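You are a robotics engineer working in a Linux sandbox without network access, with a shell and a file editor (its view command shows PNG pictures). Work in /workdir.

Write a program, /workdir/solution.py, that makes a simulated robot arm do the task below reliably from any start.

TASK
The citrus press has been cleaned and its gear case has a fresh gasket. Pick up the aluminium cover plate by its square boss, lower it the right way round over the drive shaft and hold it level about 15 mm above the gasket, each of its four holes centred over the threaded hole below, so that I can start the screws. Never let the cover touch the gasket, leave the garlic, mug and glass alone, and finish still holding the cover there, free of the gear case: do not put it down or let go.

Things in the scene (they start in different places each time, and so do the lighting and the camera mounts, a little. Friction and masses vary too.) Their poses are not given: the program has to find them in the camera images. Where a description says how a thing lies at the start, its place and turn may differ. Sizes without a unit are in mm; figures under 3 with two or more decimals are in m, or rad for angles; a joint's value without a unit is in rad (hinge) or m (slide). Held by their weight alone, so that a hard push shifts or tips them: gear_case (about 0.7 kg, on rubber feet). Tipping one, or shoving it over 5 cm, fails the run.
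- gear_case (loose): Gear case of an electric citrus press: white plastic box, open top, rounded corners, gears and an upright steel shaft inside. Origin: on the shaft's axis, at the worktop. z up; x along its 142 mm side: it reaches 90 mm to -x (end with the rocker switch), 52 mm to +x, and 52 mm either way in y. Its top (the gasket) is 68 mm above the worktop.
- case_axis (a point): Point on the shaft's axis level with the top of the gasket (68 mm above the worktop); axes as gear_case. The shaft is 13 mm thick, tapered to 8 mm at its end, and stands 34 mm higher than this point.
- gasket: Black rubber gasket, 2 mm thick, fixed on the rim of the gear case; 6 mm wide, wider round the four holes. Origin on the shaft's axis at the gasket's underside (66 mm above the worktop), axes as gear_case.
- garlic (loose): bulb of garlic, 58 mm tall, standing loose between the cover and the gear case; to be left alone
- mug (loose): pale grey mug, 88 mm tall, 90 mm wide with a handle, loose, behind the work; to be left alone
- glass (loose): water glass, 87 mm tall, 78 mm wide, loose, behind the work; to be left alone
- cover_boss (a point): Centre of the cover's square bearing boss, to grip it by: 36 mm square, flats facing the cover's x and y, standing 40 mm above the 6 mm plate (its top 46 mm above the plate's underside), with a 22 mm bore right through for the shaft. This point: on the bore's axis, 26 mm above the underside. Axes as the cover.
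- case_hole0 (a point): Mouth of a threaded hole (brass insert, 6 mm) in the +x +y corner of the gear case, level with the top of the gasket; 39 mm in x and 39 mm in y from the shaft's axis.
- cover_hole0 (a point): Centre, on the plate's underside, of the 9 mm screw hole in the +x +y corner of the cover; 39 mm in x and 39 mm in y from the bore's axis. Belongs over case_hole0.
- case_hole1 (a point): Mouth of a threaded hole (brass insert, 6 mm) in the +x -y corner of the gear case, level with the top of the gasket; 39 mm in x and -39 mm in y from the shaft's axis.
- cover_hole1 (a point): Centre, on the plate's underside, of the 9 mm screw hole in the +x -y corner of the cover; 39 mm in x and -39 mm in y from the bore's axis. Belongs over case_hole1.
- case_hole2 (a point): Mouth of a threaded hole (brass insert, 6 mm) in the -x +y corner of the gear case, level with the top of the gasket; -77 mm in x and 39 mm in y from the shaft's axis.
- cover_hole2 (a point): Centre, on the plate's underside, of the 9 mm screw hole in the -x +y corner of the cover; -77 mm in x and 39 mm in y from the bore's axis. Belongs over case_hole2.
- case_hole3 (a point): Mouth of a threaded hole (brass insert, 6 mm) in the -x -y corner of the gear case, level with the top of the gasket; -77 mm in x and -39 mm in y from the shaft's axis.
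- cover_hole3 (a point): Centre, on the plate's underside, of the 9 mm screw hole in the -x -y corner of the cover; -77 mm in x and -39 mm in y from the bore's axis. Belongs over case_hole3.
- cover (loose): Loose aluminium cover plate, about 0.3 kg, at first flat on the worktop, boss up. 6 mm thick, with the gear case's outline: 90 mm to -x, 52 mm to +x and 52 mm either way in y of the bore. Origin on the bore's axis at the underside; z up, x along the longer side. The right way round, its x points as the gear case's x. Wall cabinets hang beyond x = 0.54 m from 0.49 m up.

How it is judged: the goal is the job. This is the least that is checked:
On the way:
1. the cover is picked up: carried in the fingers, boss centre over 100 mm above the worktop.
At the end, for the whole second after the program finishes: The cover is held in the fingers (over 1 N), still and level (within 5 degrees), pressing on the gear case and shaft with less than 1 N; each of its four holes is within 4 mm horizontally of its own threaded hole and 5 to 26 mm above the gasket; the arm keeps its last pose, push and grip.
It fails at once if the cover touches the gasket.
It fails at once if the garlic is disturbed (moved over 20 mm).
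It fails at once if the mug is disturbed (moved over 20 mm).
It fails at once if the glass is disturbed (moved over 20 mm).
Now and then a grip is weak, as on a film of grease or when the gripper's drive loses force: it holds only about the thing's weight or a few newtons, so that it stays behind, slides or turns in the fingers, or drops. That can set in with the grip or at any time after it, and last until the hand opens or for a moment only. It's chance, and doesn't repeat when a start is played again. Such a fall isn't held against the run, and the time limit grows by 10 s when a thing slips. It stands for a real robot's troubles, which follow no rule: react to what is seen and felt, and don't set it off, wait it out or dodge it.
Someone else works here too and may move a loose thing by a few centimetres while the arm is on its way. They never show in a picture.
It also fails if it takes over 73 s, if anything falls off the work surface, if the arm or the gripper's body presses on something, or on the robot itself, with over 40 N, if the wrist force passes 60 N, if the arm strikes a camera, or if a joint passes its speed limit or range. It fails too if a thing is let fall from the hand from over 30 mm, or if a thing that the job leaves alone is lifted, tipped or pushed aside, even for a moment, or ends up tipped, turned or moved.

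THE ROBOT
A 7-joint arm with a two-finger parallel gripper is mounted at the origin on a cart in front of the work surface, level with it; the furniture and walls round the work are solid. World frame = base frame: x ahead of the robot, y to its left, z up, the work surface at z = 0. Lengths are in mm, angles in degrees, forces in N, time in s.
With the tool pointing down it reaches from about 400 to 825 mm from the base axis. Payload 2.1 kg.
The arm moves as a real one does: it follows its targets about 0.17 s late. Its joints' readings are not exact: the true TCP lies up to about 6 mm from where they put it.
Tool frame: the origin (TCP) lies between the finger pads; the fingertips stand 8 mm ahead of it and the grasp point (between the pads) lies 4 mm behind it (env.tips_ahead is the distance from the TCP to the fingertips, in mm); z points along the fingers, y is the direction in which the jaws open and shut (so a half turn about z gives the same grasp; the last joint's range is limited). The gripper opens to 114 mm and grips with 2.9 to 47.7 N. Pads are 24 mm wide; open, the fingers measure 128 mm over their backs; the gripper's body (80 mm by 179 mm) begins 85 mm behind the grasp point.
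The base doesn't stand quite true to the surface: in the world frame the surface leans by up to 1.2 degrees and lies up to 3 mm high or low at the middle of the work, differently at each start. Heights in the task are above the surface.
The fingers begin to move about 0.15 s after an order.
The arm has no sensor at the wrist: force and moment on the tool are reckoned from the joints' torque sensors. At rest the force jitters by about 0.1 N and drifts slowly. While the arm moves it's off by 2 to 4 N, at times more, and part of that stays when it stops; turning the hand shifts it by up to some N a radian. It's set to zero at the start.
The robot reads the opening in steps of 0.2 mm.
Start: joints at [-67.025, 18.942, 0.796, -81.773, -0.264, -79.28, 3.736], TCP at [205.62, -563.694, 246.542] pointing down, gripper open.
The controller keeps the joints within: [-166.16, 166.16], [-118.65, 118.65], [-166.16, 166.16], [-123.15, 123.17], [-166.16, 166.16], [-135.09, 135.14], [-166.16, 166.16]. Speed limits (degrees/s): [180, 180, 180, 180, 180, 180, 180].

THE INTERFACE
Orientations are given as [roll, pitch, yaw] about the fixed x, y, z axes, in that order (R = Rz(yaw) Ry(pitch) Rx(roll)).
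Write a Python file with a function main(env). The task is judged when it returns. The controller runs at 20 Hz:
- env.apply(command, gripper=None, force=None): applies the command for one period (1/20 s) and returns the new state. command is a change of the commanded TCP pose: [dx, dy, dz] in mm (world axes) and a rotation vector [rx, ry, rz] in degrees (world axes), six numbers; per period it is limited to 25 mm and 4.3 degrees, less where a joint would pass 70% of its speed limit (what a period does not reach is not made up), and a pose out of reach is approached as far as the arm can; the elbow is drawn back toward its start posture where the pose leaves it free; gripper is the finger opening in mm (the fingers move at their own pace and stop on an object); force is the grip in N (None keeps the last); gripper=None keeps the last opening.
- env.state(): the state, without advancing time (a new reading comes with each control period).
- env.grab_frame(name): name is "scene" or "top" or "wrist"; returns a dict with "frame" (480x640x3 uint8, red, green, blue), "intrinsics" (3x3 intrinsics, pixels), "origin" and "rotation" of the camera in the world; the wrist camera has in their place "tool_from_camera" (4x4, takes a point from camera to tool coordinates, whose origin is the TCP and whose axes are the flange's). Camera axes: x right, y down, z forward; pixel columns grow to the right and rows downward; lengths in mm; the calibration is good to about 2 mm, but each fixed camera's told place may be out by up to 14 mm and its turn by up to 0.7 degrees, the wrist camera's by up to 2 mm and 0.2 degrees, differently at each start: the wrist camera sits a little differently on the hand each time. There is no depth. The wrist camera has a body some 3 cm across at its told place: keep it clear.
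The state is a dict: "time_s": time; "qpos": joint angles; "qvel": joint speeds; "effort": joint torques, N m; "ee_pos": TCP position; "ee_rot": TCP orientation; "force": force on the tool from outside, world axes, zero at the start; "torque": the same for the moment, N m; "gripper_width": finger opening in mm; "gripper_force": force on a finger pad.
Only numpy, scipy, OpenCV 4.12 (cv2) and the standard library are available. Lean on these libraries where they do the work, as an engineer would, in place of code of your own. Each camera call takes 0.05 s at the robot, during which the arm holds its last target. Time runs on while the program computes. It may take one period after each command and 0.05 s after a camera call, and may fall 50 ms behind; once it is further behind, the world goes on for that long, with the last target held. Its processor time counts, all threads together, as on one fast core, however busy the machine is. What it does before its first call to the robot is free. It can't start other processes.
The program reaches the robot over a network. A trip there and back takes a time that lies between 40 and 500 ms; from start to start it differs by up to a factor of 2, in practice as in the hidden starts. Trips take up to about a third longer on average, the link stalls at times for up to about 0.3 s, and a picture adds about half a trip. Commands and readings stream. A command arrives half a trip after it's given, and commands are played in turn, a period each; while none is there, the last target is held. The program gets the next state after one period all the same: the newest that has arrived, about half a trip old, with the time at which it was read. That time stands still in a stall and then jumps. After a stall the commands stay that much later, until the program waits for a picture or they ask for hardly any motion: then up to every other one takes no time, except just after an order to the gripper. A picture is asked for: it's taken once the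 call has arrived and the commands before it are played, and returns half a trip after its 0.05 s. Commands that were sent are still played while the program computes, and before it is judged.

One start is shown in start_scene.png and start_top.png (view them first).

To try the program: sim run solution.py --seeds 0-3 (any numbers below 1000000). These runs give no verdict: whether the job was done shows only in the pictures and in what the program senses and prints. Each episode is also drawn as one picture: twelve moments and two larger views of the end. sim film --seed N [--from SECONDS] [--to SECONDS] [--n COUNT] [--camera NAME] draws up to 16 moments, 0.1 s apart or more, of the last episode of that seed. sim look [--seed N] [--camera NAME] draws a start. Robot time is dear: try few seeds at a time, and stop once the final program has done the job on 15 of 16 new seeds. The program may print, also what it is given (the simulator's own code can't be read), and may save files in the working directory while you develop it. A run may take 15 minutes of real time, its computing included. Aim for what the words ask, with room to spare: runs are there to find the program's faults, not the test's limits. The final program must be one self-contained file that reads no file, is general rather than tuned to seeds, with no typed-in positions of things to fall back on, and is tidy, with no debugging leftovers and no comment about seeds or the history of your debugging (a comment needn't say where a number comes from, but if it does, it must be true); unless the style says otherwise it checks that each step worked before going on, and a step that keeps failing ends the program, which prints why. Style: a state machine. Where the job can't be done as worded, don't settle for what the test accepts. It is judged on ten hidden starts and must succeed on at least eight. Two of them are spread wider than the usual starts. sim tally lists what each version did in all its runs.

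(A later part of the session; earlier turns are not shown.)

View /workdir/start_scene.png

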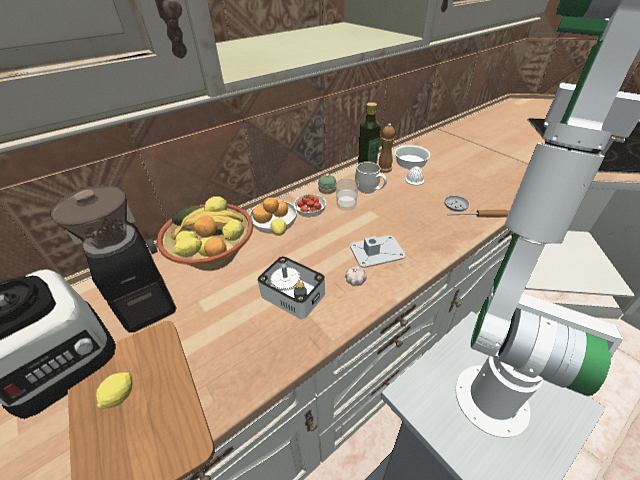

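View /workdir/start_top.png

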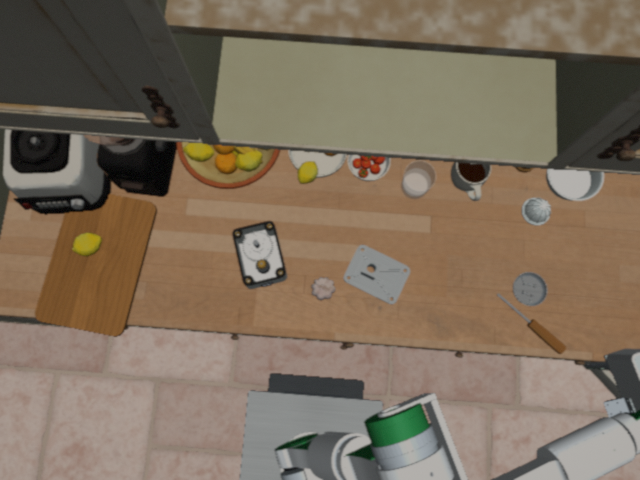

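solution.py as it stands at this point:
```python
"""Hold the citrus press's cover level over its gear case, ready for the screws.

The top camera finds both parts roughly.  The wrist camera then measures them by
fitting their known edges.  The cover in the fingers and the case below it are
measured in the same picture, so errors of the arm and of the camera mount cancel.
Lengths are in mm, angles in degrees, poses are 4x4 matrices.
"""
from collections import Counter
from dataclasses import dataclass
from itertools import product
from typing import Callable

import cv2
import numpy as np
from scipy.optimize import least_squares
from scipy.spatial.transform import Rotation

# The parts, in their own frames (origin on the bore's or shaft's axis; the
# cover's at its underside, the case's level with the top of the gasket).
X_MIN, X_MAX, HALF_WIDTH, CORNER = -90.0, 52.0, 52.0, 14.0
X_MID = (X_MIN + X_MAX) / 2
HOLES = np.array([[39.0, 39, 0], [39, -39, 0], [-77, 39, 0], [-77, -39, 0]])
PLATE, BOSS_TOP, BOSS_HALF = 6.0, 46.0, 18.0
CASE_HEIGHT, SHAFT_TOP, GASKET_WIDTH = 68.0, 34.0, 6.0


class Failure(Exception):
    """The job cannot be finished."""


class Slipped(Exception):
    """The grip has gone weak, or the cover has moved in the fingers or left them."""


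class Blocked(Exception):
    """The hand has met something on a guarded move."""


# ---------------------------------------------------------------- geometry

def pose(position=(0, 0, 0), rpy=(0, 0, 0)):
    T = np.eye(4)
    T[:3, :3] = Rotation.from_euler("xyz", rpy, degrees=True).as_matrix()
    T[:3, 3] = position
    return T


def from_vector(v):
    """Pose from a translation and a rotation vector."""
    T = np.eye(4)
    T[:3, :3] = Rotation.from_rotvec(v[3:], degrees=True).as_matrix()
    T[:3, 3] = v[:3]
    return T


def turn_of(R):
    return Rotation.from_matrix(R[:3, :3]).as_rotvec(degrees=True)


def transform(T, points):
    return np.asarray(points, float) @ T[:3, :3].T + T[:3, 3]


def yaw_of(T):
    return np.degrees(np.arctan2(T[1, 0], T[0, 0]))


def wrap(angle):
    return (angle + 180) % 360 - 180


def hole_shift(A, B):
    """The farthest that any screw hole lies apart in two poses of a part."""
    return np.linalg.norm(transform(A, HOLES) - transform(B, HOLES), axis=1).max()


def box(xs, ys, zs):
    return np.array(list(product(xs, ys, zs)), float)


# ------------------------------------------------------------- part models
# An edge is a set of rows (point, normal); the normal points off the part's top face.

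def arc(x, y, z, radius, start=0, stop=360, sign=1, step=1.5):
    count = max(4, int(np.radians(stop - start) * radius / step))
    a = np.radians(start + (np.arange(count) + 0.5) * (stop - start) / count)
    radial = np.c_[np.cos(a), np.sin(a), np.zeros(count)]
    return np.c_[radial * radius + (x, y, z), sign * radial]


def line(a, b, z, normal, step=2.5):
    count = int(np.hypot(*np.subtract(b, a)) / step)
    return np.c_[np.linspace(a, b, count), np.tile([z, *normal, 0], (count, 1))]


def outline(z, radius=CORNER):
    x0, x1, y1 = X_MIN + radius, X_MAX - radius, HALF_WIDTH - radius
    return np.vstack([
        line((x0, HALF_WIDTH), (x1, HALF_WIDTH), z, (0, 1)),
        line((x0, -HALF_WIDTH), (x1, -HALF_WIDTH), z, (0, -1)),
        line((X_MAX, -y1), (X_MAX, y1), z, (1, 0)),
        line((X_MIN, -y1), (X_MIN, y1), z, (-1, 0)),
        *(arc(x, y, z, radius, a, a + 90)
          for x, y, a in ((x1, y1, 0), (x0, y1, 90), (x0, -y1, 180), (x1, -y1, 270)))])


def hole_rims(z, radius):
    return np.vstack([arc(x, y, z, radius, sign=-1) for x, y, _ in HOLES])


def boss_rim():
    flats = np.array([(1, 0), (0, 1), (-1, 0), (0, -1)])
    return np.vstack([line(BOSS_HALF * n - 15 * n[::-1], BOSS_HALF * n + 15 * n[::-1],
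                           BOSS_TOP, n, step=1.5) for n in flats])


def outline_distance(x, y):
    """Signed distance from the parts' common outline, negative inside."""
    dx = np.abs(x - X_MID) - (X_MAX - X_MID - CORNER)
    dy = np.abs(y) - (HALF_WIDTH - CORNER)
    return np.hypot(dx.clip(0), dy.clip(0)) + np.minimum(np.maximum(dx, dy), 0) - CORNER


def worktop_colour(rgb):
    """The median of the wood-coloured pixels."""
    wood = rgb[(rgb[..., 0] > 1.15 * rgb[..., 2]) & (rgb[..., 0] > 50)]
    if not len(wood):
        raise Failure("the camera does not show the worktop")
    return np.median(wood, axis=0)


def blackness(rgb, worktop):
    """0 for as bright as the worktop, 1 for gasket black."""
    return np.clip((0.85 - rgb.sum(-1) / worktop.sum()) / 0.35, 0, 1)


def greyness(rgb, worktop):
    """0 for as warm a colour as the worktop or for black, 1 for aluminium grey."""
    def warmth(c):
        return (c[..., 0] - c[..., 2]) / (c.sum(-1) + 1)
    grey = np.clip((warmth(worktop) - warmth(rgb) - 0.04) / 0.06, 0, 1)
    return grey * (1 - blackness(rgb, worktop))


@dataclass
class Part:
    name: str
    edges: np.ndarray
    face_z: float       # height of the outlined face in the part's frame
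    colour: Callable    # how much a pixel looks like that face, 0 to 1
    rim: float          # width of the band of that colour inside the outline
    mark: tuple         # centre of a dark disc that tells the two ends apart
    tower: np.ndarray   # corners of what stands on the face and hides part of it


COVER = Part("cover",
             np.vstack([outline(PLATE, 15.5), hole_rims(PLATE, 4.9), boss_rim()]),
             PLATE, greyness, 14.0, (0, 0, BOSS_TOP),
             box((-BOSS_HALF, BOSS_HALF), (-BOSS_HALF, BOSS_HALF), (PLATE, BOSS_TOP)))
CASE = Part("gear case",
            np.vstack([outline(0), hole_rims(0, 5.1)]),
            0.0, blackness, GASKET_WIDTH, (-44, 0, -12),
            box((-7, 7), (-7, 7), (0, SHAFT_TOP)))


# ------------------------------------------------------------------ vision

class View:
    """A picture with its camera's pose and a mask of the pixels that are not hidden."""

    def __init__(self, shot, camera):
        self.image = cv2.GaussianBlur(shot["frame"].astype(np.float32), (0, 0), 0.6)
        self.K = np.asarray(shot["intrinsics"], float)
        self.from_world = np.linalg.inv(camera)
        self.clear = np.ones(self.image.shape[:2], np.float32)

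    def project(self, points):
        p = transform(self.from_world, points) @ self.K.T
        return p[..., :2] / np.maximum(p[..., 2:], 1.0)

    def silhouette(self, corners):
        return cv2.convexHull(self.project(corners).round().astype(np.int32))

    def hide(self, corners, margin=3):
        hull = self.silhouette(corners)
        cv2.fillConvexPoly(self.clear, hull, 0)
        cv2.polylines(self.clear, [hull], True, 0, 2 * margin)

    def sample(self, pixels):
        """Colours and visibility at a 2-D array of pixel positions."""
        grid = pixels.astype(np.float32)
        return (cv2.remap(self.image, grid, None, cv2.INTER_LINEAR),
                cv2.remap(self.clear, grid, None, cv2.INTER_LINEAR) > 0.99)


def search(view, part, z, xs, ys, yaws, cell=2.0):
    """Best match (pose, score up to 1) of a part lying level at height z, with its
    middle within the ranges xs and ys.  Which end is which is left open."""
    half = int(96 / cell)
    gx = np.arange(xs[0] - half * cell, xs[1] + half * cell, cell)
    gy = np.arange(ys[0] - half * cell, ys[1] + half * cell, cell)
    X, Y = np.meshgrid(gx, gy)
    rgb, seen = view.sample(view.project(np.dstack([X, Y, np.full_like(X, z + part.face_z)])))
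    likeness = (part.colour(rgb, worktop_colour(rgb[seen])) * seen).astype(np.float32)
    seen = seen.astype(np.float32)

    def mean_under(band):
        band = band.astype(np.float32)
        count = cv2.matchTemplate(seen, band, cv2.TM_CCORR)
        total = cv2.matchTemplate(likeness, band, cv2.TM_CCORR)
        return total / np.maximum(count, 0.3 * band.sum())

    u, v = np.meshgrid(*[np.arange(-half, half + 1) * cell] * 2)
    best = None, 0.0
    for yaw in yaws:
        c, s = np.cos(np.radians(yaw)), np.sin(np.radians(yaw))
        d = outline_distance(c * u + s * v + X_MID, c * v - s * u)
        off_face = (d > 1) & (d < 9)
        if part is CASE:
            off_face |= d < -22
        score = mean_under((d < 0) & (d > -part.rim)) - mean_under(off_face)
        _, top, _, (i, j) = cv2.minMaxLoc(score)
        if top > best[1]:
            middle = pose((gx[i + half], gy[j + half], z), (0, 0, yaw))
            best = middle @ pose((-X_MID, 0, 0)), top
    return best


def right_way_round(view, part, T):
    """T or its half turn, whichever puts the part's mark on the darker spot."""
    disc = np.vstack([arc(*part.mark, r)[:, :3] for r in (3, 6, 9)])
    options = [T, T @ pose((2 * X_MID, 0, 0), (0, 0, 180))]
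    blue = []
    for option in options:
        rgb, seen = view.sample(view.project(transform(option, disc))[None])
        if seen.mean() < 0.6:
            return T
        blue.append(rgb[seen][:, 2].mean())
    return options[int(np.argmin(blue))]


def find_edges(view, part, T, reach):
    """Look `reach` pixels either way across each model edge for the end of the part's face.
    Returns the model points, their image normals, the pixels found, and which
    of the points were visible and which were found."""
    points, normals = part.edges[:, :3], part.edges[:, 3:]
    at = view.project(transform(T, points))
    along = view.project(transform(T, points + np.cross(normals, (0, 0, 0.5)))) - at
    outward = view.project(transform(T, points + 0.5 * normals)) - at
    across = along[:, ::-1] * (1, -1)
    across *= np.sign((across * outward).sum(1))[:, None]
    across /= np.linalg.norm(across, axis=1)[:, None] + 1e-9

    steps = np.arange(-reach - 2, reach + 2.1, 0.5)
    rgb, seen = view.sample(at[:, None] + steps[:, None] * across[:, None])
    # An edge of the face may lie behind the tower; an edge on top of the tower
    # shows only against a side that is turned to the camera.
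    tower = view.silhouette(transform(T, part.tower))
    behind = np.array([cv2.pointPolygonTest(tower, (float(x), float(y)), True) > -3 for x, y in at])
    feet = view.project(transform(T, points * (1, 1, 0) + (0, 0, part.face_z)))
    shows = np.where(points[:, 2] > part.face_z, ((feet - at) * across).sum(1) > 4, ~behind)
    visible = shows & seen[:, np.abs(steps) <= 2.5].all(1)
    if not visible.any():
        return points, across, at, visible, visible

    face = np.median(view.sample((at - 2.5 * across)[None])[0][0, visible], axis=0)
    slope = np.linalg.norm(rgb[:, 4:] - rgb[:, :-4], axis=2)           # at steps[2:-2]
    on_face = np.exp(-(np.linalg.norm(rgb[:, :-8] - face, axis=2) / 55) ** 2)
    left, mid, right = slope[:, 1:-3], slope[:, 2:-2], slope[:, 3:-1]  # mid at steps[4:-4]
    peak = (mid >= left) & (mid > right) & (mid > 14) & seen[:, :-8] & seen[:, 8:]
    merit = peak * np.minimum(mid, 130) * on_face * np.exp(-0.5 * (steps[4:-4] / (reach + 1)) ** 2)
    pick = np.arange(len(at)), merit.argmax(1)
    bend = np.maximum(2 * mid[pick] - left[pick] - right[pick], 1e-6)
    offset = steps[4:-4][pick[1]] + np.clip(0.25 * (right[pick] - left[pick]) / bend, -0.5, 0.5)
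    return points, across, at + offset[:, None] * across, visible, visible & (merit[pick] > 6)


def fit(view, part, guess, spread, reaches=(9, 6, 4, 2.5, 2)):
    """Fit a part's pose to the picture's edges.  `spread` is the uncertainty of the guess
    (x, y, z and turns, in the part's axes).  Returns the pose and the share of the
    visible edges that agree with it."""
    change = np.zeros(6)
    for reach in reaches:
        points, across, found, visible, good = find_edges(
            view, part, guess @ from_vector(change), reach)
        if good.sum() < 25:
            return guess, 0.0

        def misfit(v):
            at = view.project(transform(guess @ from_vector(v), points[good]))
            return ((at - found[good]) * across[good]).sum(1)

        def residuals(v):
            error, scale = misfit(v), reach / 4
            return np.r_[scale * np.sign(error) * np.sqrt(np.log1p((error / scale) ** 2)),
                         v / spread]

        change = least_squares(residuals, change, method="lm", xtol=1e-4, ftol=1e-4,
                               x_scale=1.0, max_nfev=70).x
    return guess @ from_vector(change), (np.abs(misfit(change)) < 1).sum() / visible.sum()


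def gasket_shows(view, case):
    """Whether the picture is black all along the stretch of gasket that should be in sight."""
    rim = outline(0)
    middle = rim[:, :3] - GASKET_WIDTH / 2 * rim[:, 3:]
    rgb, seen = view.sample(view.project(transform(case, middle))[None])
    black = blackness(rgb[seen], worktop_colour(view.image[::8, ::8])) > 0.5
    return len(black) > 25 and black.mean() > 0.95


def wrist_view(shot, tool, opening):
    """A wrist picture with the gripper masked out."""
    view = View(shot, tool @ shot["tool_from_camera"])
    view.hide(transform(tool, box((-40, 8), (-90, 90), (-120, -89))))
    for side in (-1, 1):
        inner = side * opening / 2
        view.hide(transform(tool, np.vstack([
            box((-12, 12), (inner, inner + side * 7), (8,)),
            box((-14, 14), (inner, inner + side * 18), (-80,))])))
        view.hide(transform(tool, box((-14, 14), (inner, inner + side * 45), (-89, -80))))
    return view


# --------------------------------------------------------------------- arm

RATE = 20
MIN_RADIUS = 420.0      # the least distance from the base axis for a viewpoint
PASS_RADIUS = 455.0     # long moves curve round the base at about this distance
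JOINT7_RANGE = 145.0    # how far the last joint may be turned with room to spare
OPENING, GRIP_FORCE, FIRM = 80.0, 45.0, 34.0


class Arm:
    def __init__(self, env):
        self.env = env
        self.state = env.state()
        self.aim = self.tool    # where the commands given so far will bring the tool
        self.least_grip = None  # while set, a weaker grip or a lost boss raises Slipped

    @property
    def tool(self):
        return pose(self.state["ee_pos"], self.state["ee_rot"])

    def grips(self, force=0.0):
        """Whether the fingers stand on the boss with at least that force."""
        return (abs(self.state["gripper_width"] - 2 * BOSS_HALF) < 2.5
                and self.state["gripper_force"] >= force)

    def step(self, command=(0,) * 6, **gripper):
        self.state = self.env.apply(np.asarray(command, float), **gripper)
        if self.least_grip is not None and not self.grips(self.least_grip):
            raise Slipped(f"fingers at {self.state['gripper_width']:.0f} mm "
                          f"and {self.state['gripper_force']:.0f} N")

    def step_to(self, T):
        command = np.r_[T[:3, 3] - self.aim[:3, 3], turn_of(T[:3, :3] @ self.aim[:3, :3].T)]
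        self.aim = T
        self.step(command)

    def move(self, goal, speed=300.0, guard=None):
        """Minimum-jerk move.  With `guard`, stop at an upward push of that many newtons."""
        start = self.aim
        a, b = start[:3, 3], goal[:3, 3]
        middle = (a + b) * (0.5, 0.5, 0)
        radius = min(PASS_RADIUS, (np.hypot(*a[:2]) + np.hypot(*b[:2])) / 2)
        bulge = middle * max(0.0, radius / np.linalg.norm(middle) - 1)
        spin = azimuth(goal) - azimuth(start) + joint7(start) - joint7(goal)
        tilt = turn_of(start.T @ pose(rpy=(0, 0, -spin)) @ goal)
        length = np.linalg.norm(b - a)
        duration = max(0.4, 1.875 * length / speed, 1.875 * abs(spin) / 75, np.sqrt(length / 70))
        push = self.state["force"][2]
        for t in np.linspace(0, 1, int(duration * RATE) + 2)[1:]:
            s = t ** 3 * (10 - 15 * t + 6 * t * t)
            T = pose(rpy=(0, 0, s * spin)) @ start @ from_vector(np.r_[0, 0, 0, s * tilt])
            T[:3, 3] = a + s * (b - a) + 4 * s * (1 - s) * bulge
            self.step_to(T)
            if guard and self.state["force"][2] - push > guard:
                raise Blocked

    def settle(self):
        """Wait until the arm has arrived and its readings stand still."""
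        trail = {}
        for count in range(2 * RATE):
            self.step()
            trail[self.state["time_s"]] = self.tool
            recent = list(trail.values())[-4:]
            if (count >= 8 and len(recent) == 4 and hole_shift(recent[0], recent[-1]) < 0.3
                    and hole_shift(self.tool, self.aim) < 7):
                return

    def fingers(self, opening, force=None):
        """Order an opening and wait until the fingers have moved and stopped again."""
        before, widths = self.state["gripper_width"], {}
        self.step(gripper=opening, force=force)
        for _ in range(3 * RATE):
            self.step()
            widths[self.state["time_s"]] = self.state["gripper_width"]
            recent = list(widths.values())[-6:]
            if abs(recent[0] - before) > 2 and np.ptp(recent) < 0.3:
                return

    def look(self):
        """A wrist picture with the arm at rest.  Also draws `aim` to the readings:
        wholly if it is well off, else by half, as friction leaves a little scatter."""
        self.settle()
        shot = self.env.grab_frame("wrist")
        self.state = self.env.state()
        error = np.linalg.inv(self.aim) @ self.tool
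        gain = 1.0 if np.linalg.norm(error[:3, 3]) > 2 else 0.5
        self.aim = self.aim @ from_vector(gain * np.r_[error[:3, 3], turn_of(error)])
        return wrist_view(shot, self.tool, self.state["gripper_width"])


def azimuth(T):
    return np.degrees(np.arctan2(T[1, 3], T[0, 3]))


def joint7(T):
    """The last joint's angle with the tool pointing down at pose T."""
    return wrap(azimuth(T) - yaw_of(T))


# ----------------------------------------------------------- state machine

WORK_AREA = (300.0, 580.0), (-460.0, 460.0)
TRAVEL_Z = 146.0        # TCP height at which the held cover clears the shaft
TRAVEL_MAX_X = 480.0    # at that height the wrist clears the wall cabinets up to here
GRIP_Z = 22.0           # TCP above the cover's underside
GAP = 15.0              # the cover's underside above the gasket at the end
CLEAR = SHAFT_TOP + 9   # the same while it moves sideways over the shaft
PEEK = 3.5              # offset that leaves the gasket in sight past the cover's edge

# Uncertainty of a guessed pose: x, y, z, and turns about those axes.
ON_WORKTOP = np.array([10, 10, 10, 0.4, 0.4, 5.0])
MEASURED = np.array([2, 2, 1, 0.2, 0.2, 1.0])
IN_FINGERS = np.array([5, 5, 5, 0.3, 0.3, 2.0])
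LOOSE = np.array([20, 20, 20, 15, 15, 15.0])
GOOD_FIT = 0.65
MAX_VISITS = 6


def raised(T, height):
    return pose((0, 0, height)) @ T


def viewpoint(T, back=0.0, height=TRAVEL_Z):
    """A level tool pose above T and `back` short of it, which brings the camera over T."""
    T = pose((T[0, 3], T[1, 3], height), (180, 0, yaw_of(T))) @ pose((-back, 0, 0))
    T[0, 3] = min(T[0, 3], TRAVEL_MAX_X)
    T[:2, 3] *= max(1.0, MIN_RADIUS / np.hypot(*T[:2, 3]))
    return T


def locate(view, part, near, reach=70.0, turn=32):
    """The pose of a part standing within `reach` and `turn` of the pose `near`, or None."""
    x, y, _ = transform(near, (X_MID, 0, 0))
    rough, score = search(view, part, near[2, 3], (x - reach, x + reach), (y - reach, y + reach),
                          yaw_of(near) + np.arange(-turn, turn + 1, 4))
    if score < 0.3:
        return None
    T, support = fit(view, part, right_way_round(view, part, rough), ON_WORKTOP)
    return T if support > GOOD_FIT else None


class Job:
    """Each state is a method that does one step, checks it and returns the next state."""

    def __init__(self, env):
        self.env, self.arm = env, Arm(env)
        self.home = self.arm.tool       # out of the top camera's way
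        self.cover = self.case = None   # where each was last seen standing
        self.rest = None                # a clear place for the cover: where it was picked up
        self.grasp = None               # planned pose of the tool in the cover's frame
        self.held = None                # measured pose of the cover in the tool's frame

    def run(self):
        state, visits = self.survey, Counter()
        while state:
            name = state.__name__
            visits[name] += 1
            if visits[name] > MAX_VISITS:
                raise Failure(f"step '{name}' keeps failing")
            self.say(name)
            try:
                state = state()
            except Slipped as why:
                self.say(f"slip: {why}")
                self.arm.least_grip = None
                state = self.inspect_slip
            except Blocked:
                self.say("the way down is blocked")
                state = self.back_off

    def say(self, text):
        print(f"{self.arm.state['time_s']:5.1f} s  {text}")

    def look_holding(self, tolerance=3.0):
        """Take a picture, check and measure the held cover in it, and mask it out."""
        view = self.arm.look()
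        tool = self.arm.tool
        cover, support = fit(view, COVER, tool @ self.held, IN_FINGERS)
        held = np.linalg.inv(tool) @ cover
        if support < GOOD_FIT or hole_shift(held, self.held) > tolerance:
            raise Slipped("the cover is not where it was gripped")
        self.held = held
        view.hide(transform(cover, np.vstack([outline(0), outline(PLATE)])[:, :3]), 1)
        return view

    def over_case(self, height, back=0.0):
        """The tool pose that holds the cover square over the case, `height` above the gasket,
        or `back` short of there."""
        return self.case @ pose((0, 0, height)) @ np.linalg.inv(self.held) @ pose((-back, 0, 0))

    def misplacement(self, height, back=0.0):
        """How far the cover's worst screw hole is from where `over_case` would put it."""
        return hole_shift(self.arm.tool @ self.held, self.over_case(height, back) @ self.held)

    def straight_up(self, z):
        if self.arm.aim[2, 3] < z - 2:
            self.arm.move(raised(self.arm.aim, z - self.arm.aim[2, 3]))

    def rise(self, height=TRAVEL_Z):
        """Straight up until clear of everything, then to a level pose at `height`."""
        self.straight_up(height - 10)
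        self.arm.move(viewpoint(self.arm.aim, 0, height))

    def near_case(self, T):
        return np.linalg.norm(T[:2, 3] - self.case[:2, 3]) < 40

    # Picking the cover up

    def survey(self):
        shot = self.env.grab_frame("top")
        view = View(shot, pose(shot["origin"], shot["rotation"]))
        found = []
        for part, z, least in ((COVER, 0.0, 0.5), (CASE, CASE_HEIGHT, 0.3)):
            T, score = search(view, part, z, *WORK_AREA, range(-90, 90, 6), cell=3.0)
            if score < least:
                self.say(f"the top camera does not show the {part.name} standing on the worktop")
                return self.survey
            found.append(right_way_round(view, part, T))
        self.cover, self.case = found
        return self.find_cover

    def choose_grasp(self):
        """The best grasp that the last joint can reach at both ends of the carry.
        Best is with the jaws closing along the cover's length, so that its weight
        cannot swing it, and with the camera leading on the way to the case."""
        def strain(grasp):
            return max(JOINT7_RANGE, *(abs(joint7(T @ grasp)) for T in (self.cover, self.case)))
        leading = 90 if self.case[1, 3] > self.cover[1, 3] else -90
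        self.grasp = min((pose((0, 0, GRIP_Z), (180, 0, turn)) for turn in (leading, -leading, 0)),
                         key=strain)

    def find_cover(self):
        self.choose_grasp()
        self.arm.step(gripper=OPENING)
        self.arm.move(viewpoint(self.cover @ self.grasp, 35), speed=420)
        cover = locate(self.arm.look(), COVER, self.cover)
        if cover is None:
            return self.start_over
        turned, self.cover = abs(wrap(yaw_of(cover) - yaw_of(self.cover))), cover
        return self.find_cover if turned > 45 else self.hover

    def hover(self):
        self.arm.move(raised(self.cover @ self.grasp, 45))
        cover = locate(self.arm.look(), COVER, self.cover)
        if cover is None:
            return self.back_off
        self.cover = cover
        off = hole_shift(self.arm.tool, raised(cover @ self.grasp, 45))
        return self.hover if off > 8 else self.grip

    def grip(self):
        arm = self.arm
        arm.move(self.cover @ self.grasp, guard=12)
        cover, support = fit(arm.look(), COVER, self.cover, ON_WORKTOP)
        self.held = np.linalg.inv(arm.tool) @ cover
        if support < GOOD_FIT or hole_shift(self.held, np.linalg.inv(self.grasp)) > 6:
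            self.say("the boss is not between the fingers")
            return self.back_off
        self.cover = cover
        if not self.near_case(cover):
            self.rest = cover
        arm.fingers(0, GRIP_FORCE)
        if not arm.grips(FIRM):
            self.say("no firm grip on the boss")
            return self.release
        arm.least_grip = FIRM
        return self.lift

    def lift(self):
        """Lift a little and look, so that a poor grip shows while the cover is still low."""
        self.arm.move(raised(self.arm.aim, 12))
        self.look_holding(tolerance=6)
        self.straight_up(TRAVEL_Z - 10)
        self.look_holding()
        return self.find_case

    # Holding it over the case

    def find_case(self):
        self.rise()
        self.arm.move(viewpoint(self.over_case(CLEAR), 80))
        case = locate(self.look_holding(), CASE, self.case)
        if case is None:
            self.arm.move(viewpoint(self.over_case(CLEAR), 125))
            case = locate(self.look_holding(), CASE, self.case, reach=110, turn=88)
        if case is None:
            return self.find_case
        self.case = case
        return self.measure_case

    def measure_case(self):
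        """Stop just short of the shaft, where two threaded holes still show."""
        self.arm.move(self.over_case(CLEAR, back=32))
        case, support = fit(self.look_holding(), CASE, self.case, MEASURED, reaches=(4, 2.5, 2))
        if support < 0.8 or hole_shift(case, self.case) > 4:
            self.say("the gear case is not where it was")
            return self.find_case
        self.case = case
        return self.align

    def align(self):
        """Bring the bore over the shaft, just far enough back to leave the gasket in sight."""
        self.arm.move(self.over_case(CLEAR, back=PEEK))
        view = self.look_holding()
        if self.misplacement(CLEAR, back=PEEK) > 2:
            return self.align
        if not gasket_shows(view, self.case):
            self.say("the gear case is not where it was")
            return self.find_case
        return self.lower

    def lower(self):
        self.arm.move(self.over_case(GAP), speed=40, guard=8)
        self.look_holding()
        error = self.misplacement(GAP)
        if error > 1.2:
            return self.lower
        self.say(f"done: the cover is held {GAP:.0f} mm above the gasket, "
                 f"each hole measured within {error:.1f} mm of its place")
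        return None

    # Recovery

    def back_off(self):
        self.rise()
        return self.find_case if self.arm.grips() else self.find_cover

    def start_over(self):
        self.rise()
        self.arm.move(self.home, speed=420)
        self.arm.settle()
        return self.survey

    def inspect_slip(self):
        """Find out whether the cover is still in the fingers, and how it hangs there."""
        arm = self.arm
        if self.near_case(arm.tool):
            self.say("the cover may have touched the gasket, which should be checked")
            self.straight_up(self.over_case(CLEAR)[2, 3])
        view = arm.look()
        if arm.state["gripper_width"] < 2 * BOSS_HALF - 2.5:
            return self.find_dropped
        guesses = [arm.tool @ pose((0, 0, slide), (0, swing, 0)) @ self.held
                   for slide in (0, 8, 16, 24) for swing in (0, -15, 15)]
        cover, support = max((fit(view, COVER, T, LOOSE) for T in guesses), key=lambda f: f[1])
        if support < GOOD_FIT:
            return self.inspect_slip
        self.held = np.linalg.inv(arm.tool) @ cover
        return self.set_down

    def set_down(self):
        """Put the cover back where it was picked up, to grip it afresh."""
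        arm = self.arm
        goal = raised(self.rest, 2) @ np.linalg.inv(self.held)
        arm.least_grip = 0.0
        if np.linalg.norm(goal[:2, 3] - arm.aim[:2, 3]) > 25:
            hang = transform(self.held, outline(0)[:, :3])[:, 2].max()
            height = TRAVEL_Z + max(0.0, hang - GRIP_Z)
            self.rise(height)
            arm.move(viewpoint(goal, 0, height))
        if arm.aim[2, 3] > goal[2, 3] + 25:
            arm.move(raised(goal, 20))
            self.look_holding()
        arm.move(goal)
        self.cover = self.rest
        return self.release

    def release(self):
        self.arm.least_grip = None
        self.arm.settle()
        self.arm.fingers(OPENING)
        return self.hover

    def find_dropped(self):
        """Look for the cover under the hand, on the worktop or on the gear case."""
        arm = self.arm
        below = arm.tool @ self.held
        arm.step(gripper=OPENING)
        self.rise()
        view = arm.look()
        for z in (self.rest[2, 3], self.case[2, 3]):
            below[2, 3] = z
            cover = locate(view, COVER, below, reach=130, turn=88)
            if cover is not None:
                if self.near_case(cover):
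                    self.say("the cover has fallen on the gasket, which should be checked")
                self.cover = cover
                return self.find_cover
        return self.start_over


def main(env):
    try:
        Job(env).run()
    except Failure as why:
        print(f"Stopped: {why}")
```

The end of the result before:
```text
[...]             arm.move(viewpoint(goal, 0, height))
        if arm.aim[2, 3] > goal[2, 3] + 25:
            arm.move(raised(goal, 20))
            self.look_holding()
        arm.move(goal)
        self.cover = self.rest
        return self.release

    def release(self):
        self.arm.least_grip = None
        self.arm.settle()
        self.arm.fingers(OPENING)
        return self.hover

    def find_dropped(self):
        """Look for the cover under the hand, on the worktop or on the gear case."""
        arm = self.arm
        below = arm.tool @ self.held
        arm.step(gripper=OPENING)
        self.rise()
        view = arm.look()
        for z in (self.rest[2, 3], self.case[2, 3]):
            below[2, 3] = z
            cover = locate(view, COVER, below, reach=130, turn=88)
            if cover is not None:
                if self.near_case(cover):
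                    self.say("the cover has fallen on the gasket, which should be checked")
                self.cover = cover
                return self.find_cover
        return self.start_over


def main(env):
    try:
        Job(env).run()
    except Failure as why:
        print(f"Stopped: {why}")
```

```bash
cd /workdir; sed -i 's/        arm.least_grip = 0.0$/        arm.least_grip = 0.0 if arm.grips() else None/' ctl.py; cat vis.py ctl.py | grep -v 'DBG(' > solution.py; cat > t6.py <<'E'
import pickle,glob,solution as S
from solution import *
R={}
orig=S.right_way_round
def rwr(view,part,T):
    disc = np.vstack([arc(*part.mark, r)[:, :3] for r in (3, 6, 9)]);b=[]
    for o in [T, T @ pose((2 * X_MID, 0, 0), (0, 0, 180))]:
        rgb, seen = view.sample(view.project(transform(o, disc))[None]); b.append(rgb[seen][:,2].mean() if seen.mean()>=.6 else np.nan)
    R.setdefault((cam,part.name),[]).append(round(float(b[0]/b[1]),2)); return orig(view,part,T)
S.right_way_round=rwr
for fn in sorted(glob.glob('d/r*.pk')):
    log,pics=pickle.load(open(fn,'rb'));o=pics[0][1];v=View(o,pose(o['origin'],o['rotation']));cam='top'
    cv_,ca=[rwr(v,p,search(v,p,z,*WORK_AREA,range(-90,90,6),3.)[0]) for p,z in((COVER,0),(CASE,68))]
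    cam='wrist'
    for _,f,s in pics[1:3]: locate(wrist_view(f,pose(s['ee_pos'],s['ee_rot']),80),COVER,cv_)
    for n,f,s in pics[3:]:
        tool=pose(s['ee_pos'],s['ee_rot'])
        if n=='wrist' and s['gripper_force']>40 and np.linalg.norm(tool[:2,3]-ca[:2,3])<130:
            v=wrist_view(f,tool,36);v.hide(transform(tool,box((-52,52),(-90,90),(16,22))));locate(v,CASE,ca);break
for k in R: print(k,R[k])
E
python3 t6.py
```

```text
('top', 'cover') [0.52, 0.54, 0.55, 0.56, 0.52, 0.55, 0.59, 0.56, 0.63, 0.59, 0.63, 0.58, 0.55, 0.61, 0.56, 0.7]
('top', 'gear case') [0.47, 0.48, 0.42, 0.38, 0.47, 0.47, 0.41, 0.4, 0.48, 0.42, 0.53, 0.49, 0.41, 0.46, 0.48, 0.48]
('wrist', 'cover') [0.49, 0.47, 0.52, 0.5, 0.46, nan, 0.5, 0.44, 0.5, 0.48, 0.4, 0.37, 0.44, 0.39, 0.41, 0.36, 0.53, 0.5, 0.58, 0.54, 0.49, nan, 0.53, 0.7, 0.41, 0.4, 0.51, 0.52, 0.49, 0.48, 0.64, 0.55]
('wrist', 'gear case') [0.53, 0.3, 0.51, 0.33, 0.29, 0.34, 0.32, 0.29, 0.47, 0.41, 0.35, nan, 0.37, 0.43, nan]
```

```bash
cd /workdir; sim run solution.py --seeds 1000-1007 > f1.txt; python3 - <<'E'
import re
t=open('f1.txt').read()
print(re.sub(r'\n +([\d.]+) s  (\w+)(?=\n)',r' | \2',t))
E
```

```text
seed 1000: ran (27.39 s, 0.34 s of it while the program computed)
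  peaks (forces smoothed over 0.04 s; joint_speed as a share of its limit): {'wrist_N': 2.82, 'joint_speed': 0.36}; upsets: ['cover was moved 30 mm at 2.6 s']
  printed: | survey | find_cover | hover | grip | lift | find_case | measure_case | align | lower
     26.0 s  done: the cover is held 15 mm above the gasket, each hole measured within 0.7 mm of its place
seed 1001: ran (27.33 s, 0.53 s of it while the program computed)
  peaks (forces smoothed over 0.04 s; joint_speed as a share of its limit): {'wrist_N': 3.99, 'joint_speed': 0.36}; upsets: ['cover was moved 31 mm at 3.7 s']
  printed: | survey | find_cover | hover | grip | lift | find_case | measure_case | align | lower
     26.0 s  done: the cover is held 15 mm above the gasket, each hole measured within 0.3 mm of its place
seed 1002: ran (27.61 s, 0.4 s of it while the program computed)
  peaks (forces smoothed over 0.04 s; joint_speed as a share of its limit): {'wrist_N': 3.67, 'joint_speed': 0.26}
  printed: | survey | find_cover | hover | grip | lift | find_case | measure_case | align | lower
     26.1 s  done: the cover is held 15 mm above the gasket, each hole measured within 0.8 mm of its place
seed 1003: ran (28.6 s, 0.46 s of it while the program computed)
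  peaks (forces smoothed over 0.04 s; joint_speed as a share of its limit): {'wrist_N': 3.57, 'joint_speed': 0.31}; upsets: ['cover was moved 34 mm at 3.3 s']
  printed: | survey | find_cover | hover | grip | lift | find_case | measure_case | align | lower
     27.2 s  done: the cover is held 15 mm above the gasket, each hole measured within 0.5 mm of its place
seed 1004: ran (28.94 s, 0.56 s of it while the program computed)
  peaks (forces smoothed over 0.04 s; joint_speed as a share of its limit): {'wrist_N': 3.18, 'joint_speed': 0.35}; upsets: ['cover was moved 32 mm at 3.3 s']
  printed: | survey | find_cover | hover | grip | lift | find_case | measure_case | align | lower
     27.5 s  done: the cover is held 15 mm above the gasket, each hole measured within 0.5 mm of its place
seed 1005: ran (31.22 s, 0.36 s of it while the program computed)
  peaks (forces smoothed over 0.04 s; joint_speed as a share of its limit): {'wrist_N': 2.45, 'joint_speed': 0.35}
  printed: | survey | find_cover | hover | grip | lift | find_case | measure_case | align | lower
     29.8 s  done: the cover is held 15 mm above the gasket, each hole measured within 0.7 mm of its place
seed 1006: ran (28.97 s, 0.57 s of it while the program computed)
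  peaks (forces smoothed over 0.04 s; joint_speed as a share of its limit): {'wrist_N': 3.74, 'joint_speed': 0.31}; upsets: ['cover was moved 27 mm at 3.1 s']
  printed: | survey | find_cover | hover | grip | lift | find_case | measure_case | align | lower
     27.5 s  done: the cover is held 15 mm above the gasket, each hole measured within 0.8 mm of its place
seed 1007: ran (27.99 s, 0.56 s of it while the program computed)
  peaks (forces smoothed over 0.04 s; joint_speed as a share of its limit): {'wrist_N': 4.13, 'joint_speed': 0.3}; upsets: ['cover was moved 19 mm at 2.4 s']
  printed: | survey | find_cover | hover | grip | lift | find_case | measure_case | align | lower
     26.6 s  done: the cover is held 15 mm above the gasket, each hole measured within 0.8 mm of its place
seed 1000 drawn, picture: /workdir/pics/film_26_1000.png
seed 1001 drawn, picture: /workdir/pics/film_26_1001.png
seed 1002 drawn, picture: /workdir/pics/film_26_1002.png
seed 1003 drawn, picture: /workdir/pics/film_26_1003.png
seed 1004 drawn, picture: /workdir/pics/film_26_1004.png
seed 1005 drawn, picture: /workdir/pics/film_26_1005.png
seed 1006 drawn, picture: /workdir/pics/film_26_1006.png
seed 1007 drawn, picture: /workdir/pics/film_26_1007.png
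8 run
```

```bash
cd /workdir; sim run solution.py --seeds 1008-1015 > f2.txt; python3 - <<'E'
import re,glob,cv2,numpy as np
t=open('f2.txt').read()
print(re.sub(r'\n +([\d.]+) s  (\w+)(?=\n)',r' | \2',t))
I=[cv2.imread(sorted(glob.glob(f'pics/film_*_{s}.png'))[-1]) for s in range(1000,1016)]
W=[cv2.resize(i[675+150:675+360,150:450],None,fx=1.6,fy=1.6,interpolation=cv2.INTER_CUBIC) for i in I]
cv2.imwrite('m.png',np.vstack([np.hstack(W[i:i+4]) for i in range(0,16,4)]))
T=[np.hstack([i[0:225,0:300][50:190,60:240],i[450:675,900:1200][50:190,60:240]]) for i in I]
cv2.imwrite('m2.png',cv2.resize(np.vstack([np.hstack(T[i:i+3]) if i<15 else np.hstack([T[15],T[15]*0,T[15]*0]) for i in range(0,16,3)]),None,fx=1.7,fy=1.7,interpolation=cv2.INTER_CUBIC))
E
```

View /workdir/m.png

View /workdir/m2.png

```text
seed 1008: ran (27.42 s, 0.37 s of it while the program computed)
  peaks (forces smoothed over 0.04 s; joint_speed as a share of its limit): {'wrist_N': 3.59, 'joint_speed': 0.2}; upsets: ['cover was moved 19 mm at 2.3 s']
  printed: | survey | find_cover | hover | grip | lift | find_case | measure_case | align | lower
     26.0 s  done: the cover is held 15 mm above the gasket, each hole measured within 0.9 mm of its place
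seed 1009: ran (30.22 s, 0.44 s of it while the program computed)
  peaks (forces smoothed over 0.04 s; joint_speed as a share of its limit): {'wrist_N': 3.18, 'joint_speed': 0.33}; upsets: ['cover was moved 32 mm at 3.7 s']
  printed: | survey | find_cover | hover | grip | lift | find_case | measure_case | align | lower
     28.8 s  done: the cover is held 15 mm above the gasket, each hole measured within 0.8 mm of its place
seed 1010: ran (28.83 s, 0.5 s of it while the program computed)
  peaks (forces smoothed over 0.04 s; joint_speed as a share of its limit): {'wrist_N': 3.78, 'joint_speed': 0.28}
  printed: | survey | find_cover | hover | grip | lift | find_case | measure_case | align | lower
     27.4 s  done: the cover is held 15 mm above the gasket, each hole measured within 0.8 mm of its place
seed 1011: ran (26.78 s, 0.52 s of it while the program computed)
  peaks (forces smoothed over 0.04 s; joint_speed as a share of its limit): {'wrist_N': 3.51, 'joint_speed': 0.41}; upsets: ['cover was moved 32 mm at 2.2 s']
  printed: | survey | find_cover | hover | grip | lift | find_case | measure_case | align | lower
     25.4 s  done: the cover is held 15 mm above the gasket, each hole measured within 0.6 mm of its place
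seed 1012: ran (31.9 s, 0.48 s of it while the program computed)
  peaks (forces smoothed over 0.04 s; joint_speed as a share of its limit): {'wrist_N': 3.49, 'joint_speed': 0.36}
  printed: | survey | find_cover | hover | grip | lift | find_case | measure_case | align | lower
     30.5 s  done: the cover is held 15 mm above the gasket, each hole measured within 0.3 mm of its place
seed 1013: ran (30.58 s, 0.45 s of it while the program computed)
  peaks (forces smoothed over 0.04 s; joint_speed as a share of its limit): {'wrist_N': 3.37, 'joint_speed': 0.3}; upsets: ['cover was moved 30 mm at 3.5 s']
  printed: | survey | find_cover | hover | grip | lift | find_case | measure_case | align | lower
     29.2 s  done: the cover is held 15 mm above the gasket, each hole measured within 0.4 mm of its place
seed 1014: ran (26.52 s, 0.43 s of it while the program computed)
  peaks (forces smoothed over 0.04 s; joint_speed as a share of its limit): {'wrist_N': 2.94, 'joint_speed': 0.32}
  printed: | survey | find_cover | hover | grip | lift | find_case | measure_case | align | lower
     25.1 s  done: the cover is held 15 mm above the gasket, each hole measured within 0.2 mm of its place
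seed 1015: ran (29.41 s, 0.43 s of it while the program computed)
  peaks (forces smoothed over 0.04 s; joint_speed as a share of its limit): {'wrist_N': 2.72, 'joint_speed': 0.37}; upsets: ['cover was moved 29 mm at 3.5 s']
  printed: | survey | find_cover | hover | grip | lift | find_case | measure_case | align | lower
     28.0 s  done: the cover is held 15 mm above the gasket, each hole measured within 0.5 mm of its place
seed 1008 drawn, picture: /workdir/pics/film_34_1008.png
seed 1009 drawn, picture: /workdir/pics/film_34_1009.png
seed 1010 drawn, picture: /workdir/pics/film_34_1010.png
seed 1011 drawn, picture: /workdir/pics/film_34_1011.png
seed 1012 drawn, picture: /workdir/pics/film_34_1012.png
seed 1013 drawn, picture: /workdir/pics/film_34_1013.png
seed 1014 drawn, picture: /workdir/pics/film_34_1014.png
seed 1015 drawn, picture: /workdir/pics/film_34_1015.png
8 run
```

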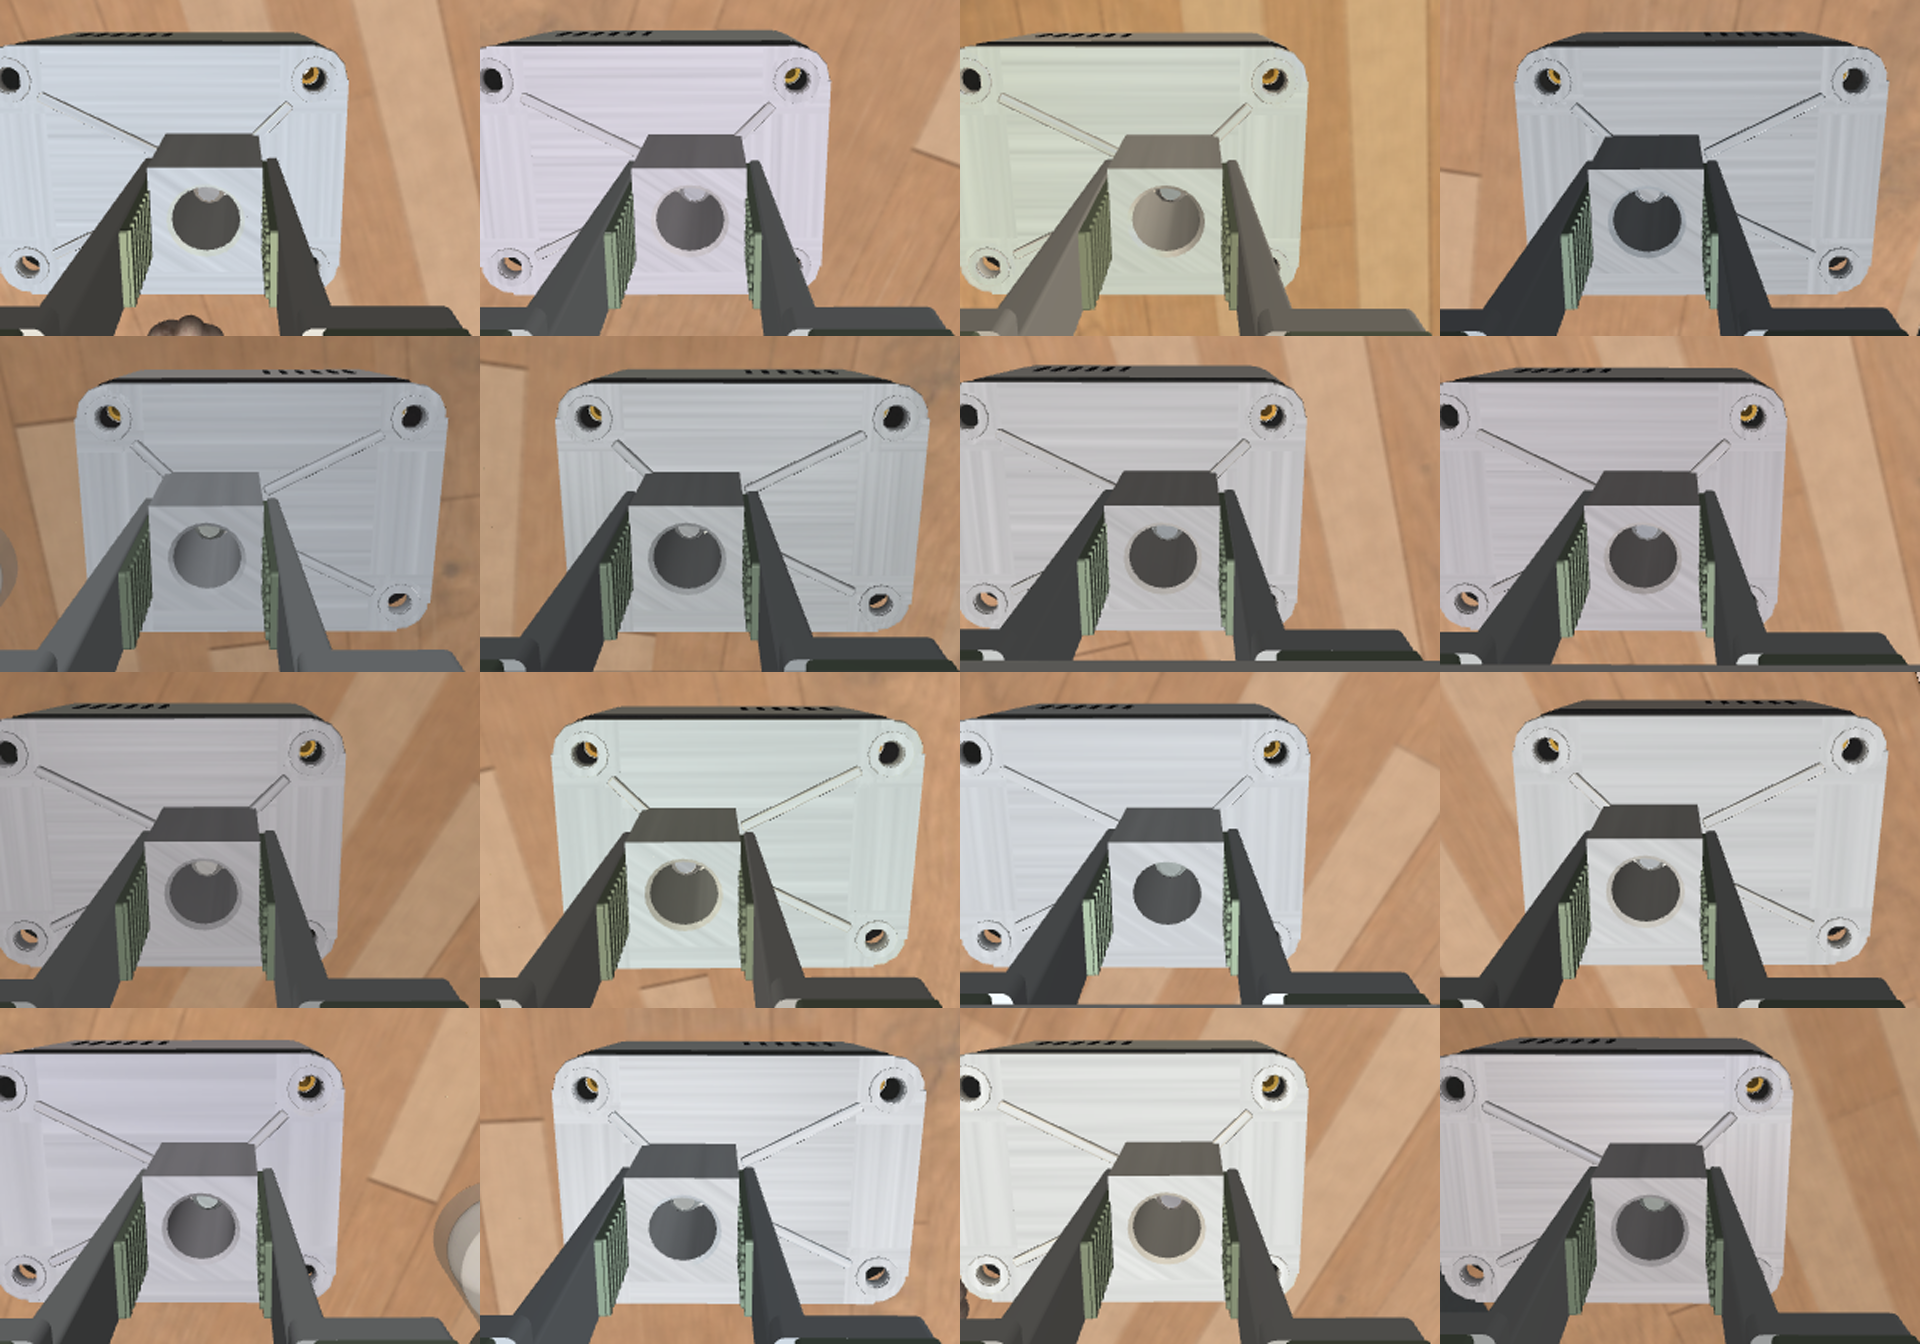

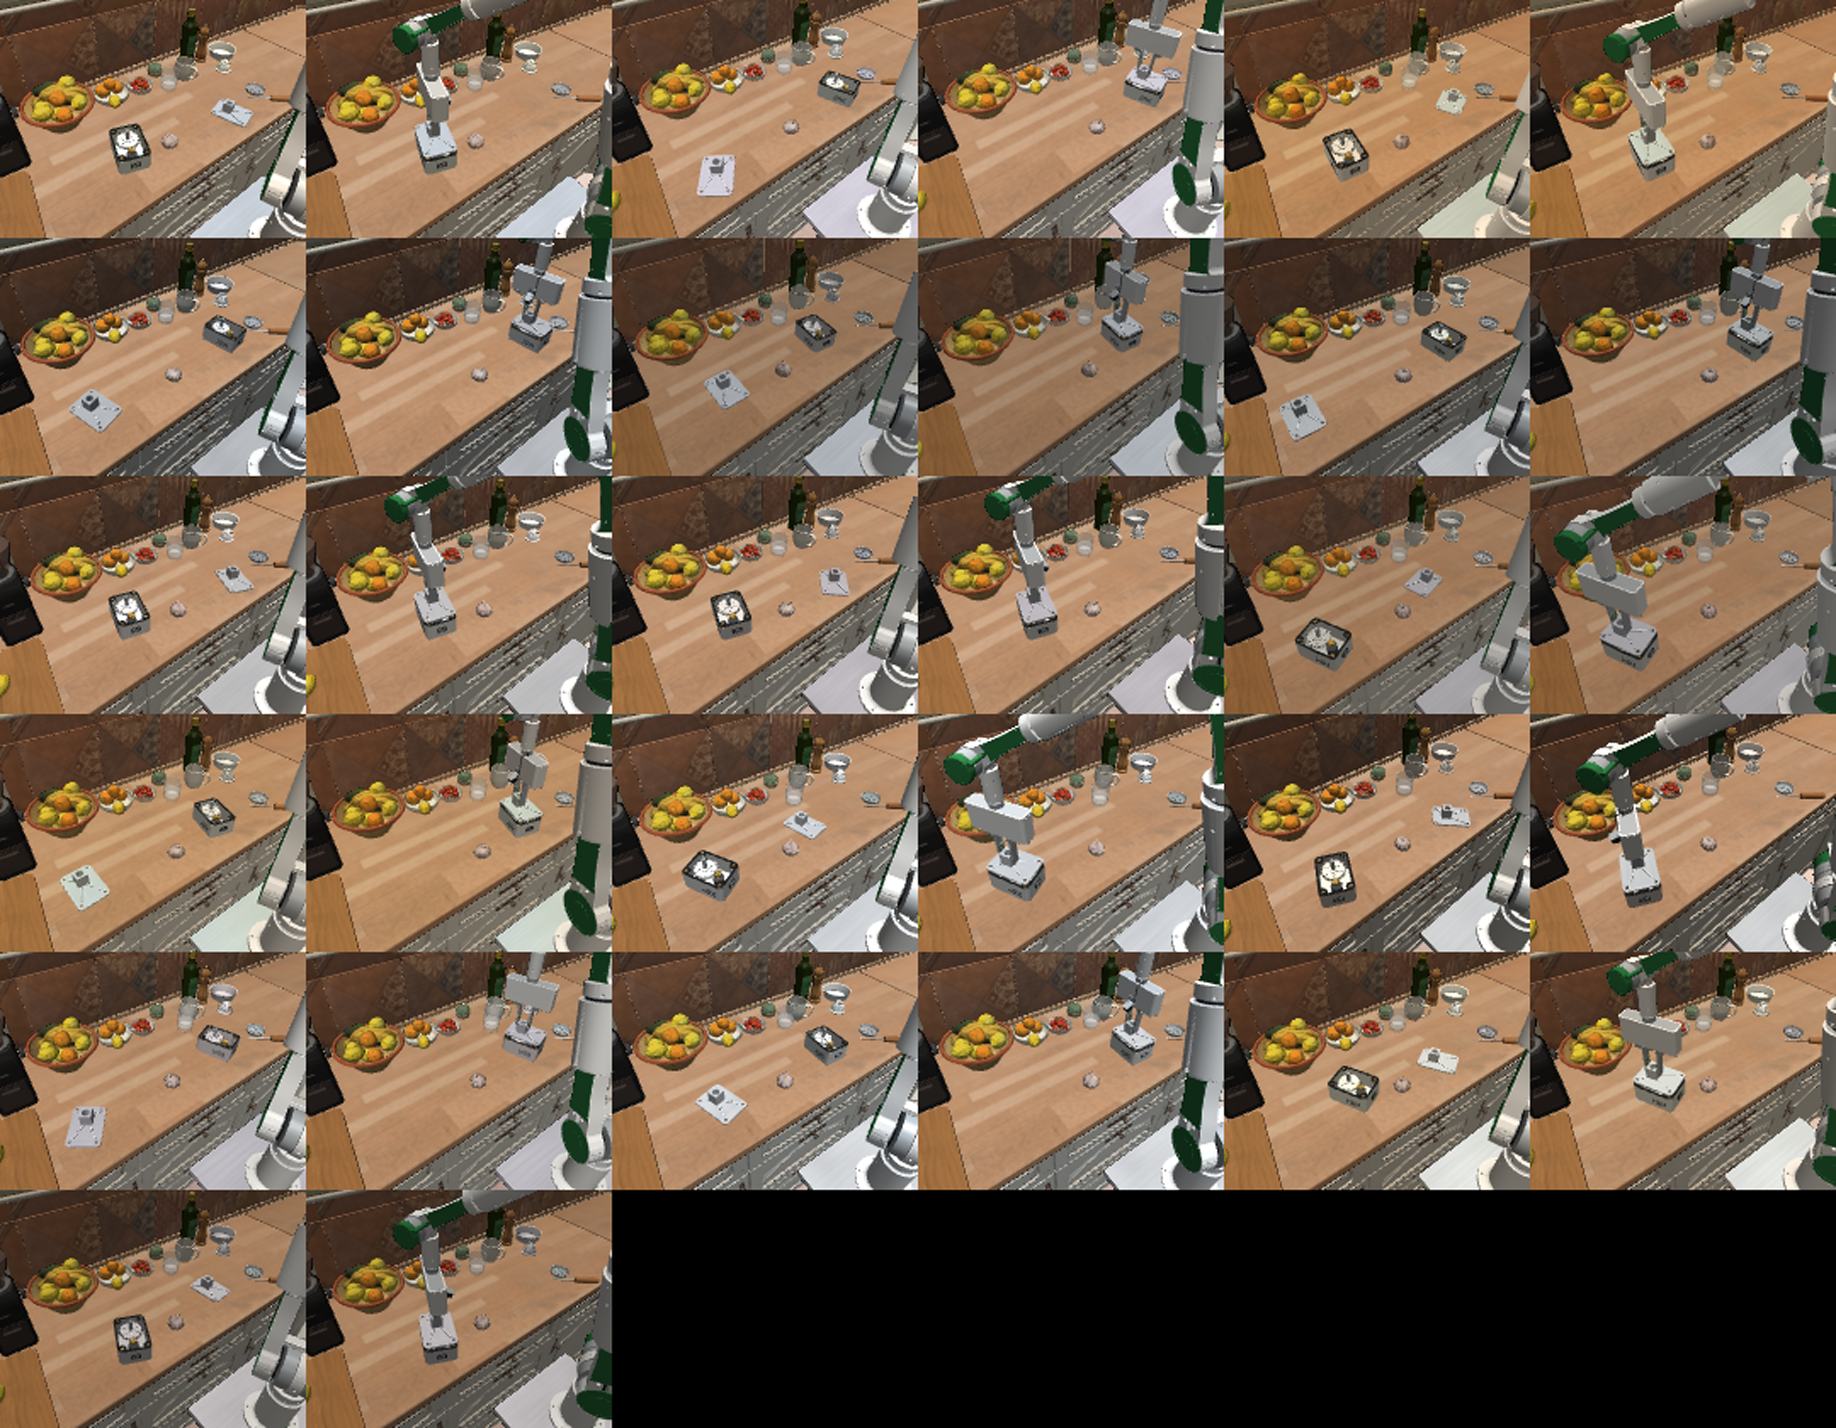

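```bash
cd /workdir; sim tally; mkdir -p dev && mv p0.py p1.py t?.py f?.py vis.py ctl.py rec.py inj.py lib.py dev.py *.txt m.png m2.png d dev/; rm -rf __pycache__; grep -ciE 'dbg|seed|pickle|open\(' solution.py; ls
```

```text
version 1, p0.py: 1 runs, on seeds 1; peak wrist force 0 N, highest fall 0 mm, largest shift of a thing to be left alone 0 mm
version 2, p1.py: 1 runs, on seeds 1; peak wrist force 2 N, highest fall 0 mm, largest shift of a thing to be left alone 0 mm
version 3, dev.py: 2 runs, on seeds 1-2; peak wrist force 3 N, highest fall 0 mm, largest shift of a thing to be left alone 0 mm
version 4, dev.py: 4 runs, on seeds 2-5; peak wrist force 4 N, highest fall 0 mm, largest shift of a thing to be left alone 0 mm
version 5, dev.py: 4 runs, on seeds 6-9; peak wrist force 4 N, highest fall 0 mm, largest shift of a thing to be left alone 0 mm
version 6, fa.py: 1 runs, on seeds 10; peak wrist force 4 N, highest fall 81 mm, largest shift of a thing to be left alone 0 mm
version 7, fb.py: 1 runs, on seeds 11; peak wrist force 3 N, highest fall 0 mm, largest shift of a thing to be left alone 0 mm
version 8, fc.py: 1 runs, on seeds 12; peak wrist force 4 N, highest fall 0 mm, largest shift of a thing to be left alone 0 mm
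version 9, fa.py: 1 runs, on seeds 13; peak wrist force 10 N, highest fall 7 mm, largest shift of a thing to be left alone 0 mm
version 10, fb.py: 1 runs, on seeds 14; peak wrist force 4 N, highest fall 0 mm, largest shift of a thing to be left alone 0 mm
version 11, fc.py: 1 runs, on seeds 15; peak wrist force 4 N, highest fall 42 mm, largest shift of a thing to be left alone 0 mm
version 12, solution.py as it stands: 16 runs, on seeds 1000-1015; peak wrist force 4 N, highest fall 0 mm, largest shift of a thing to be left alone 0 mm
0
dev
pics
solution.py
start_scene.png
start_top.png
```

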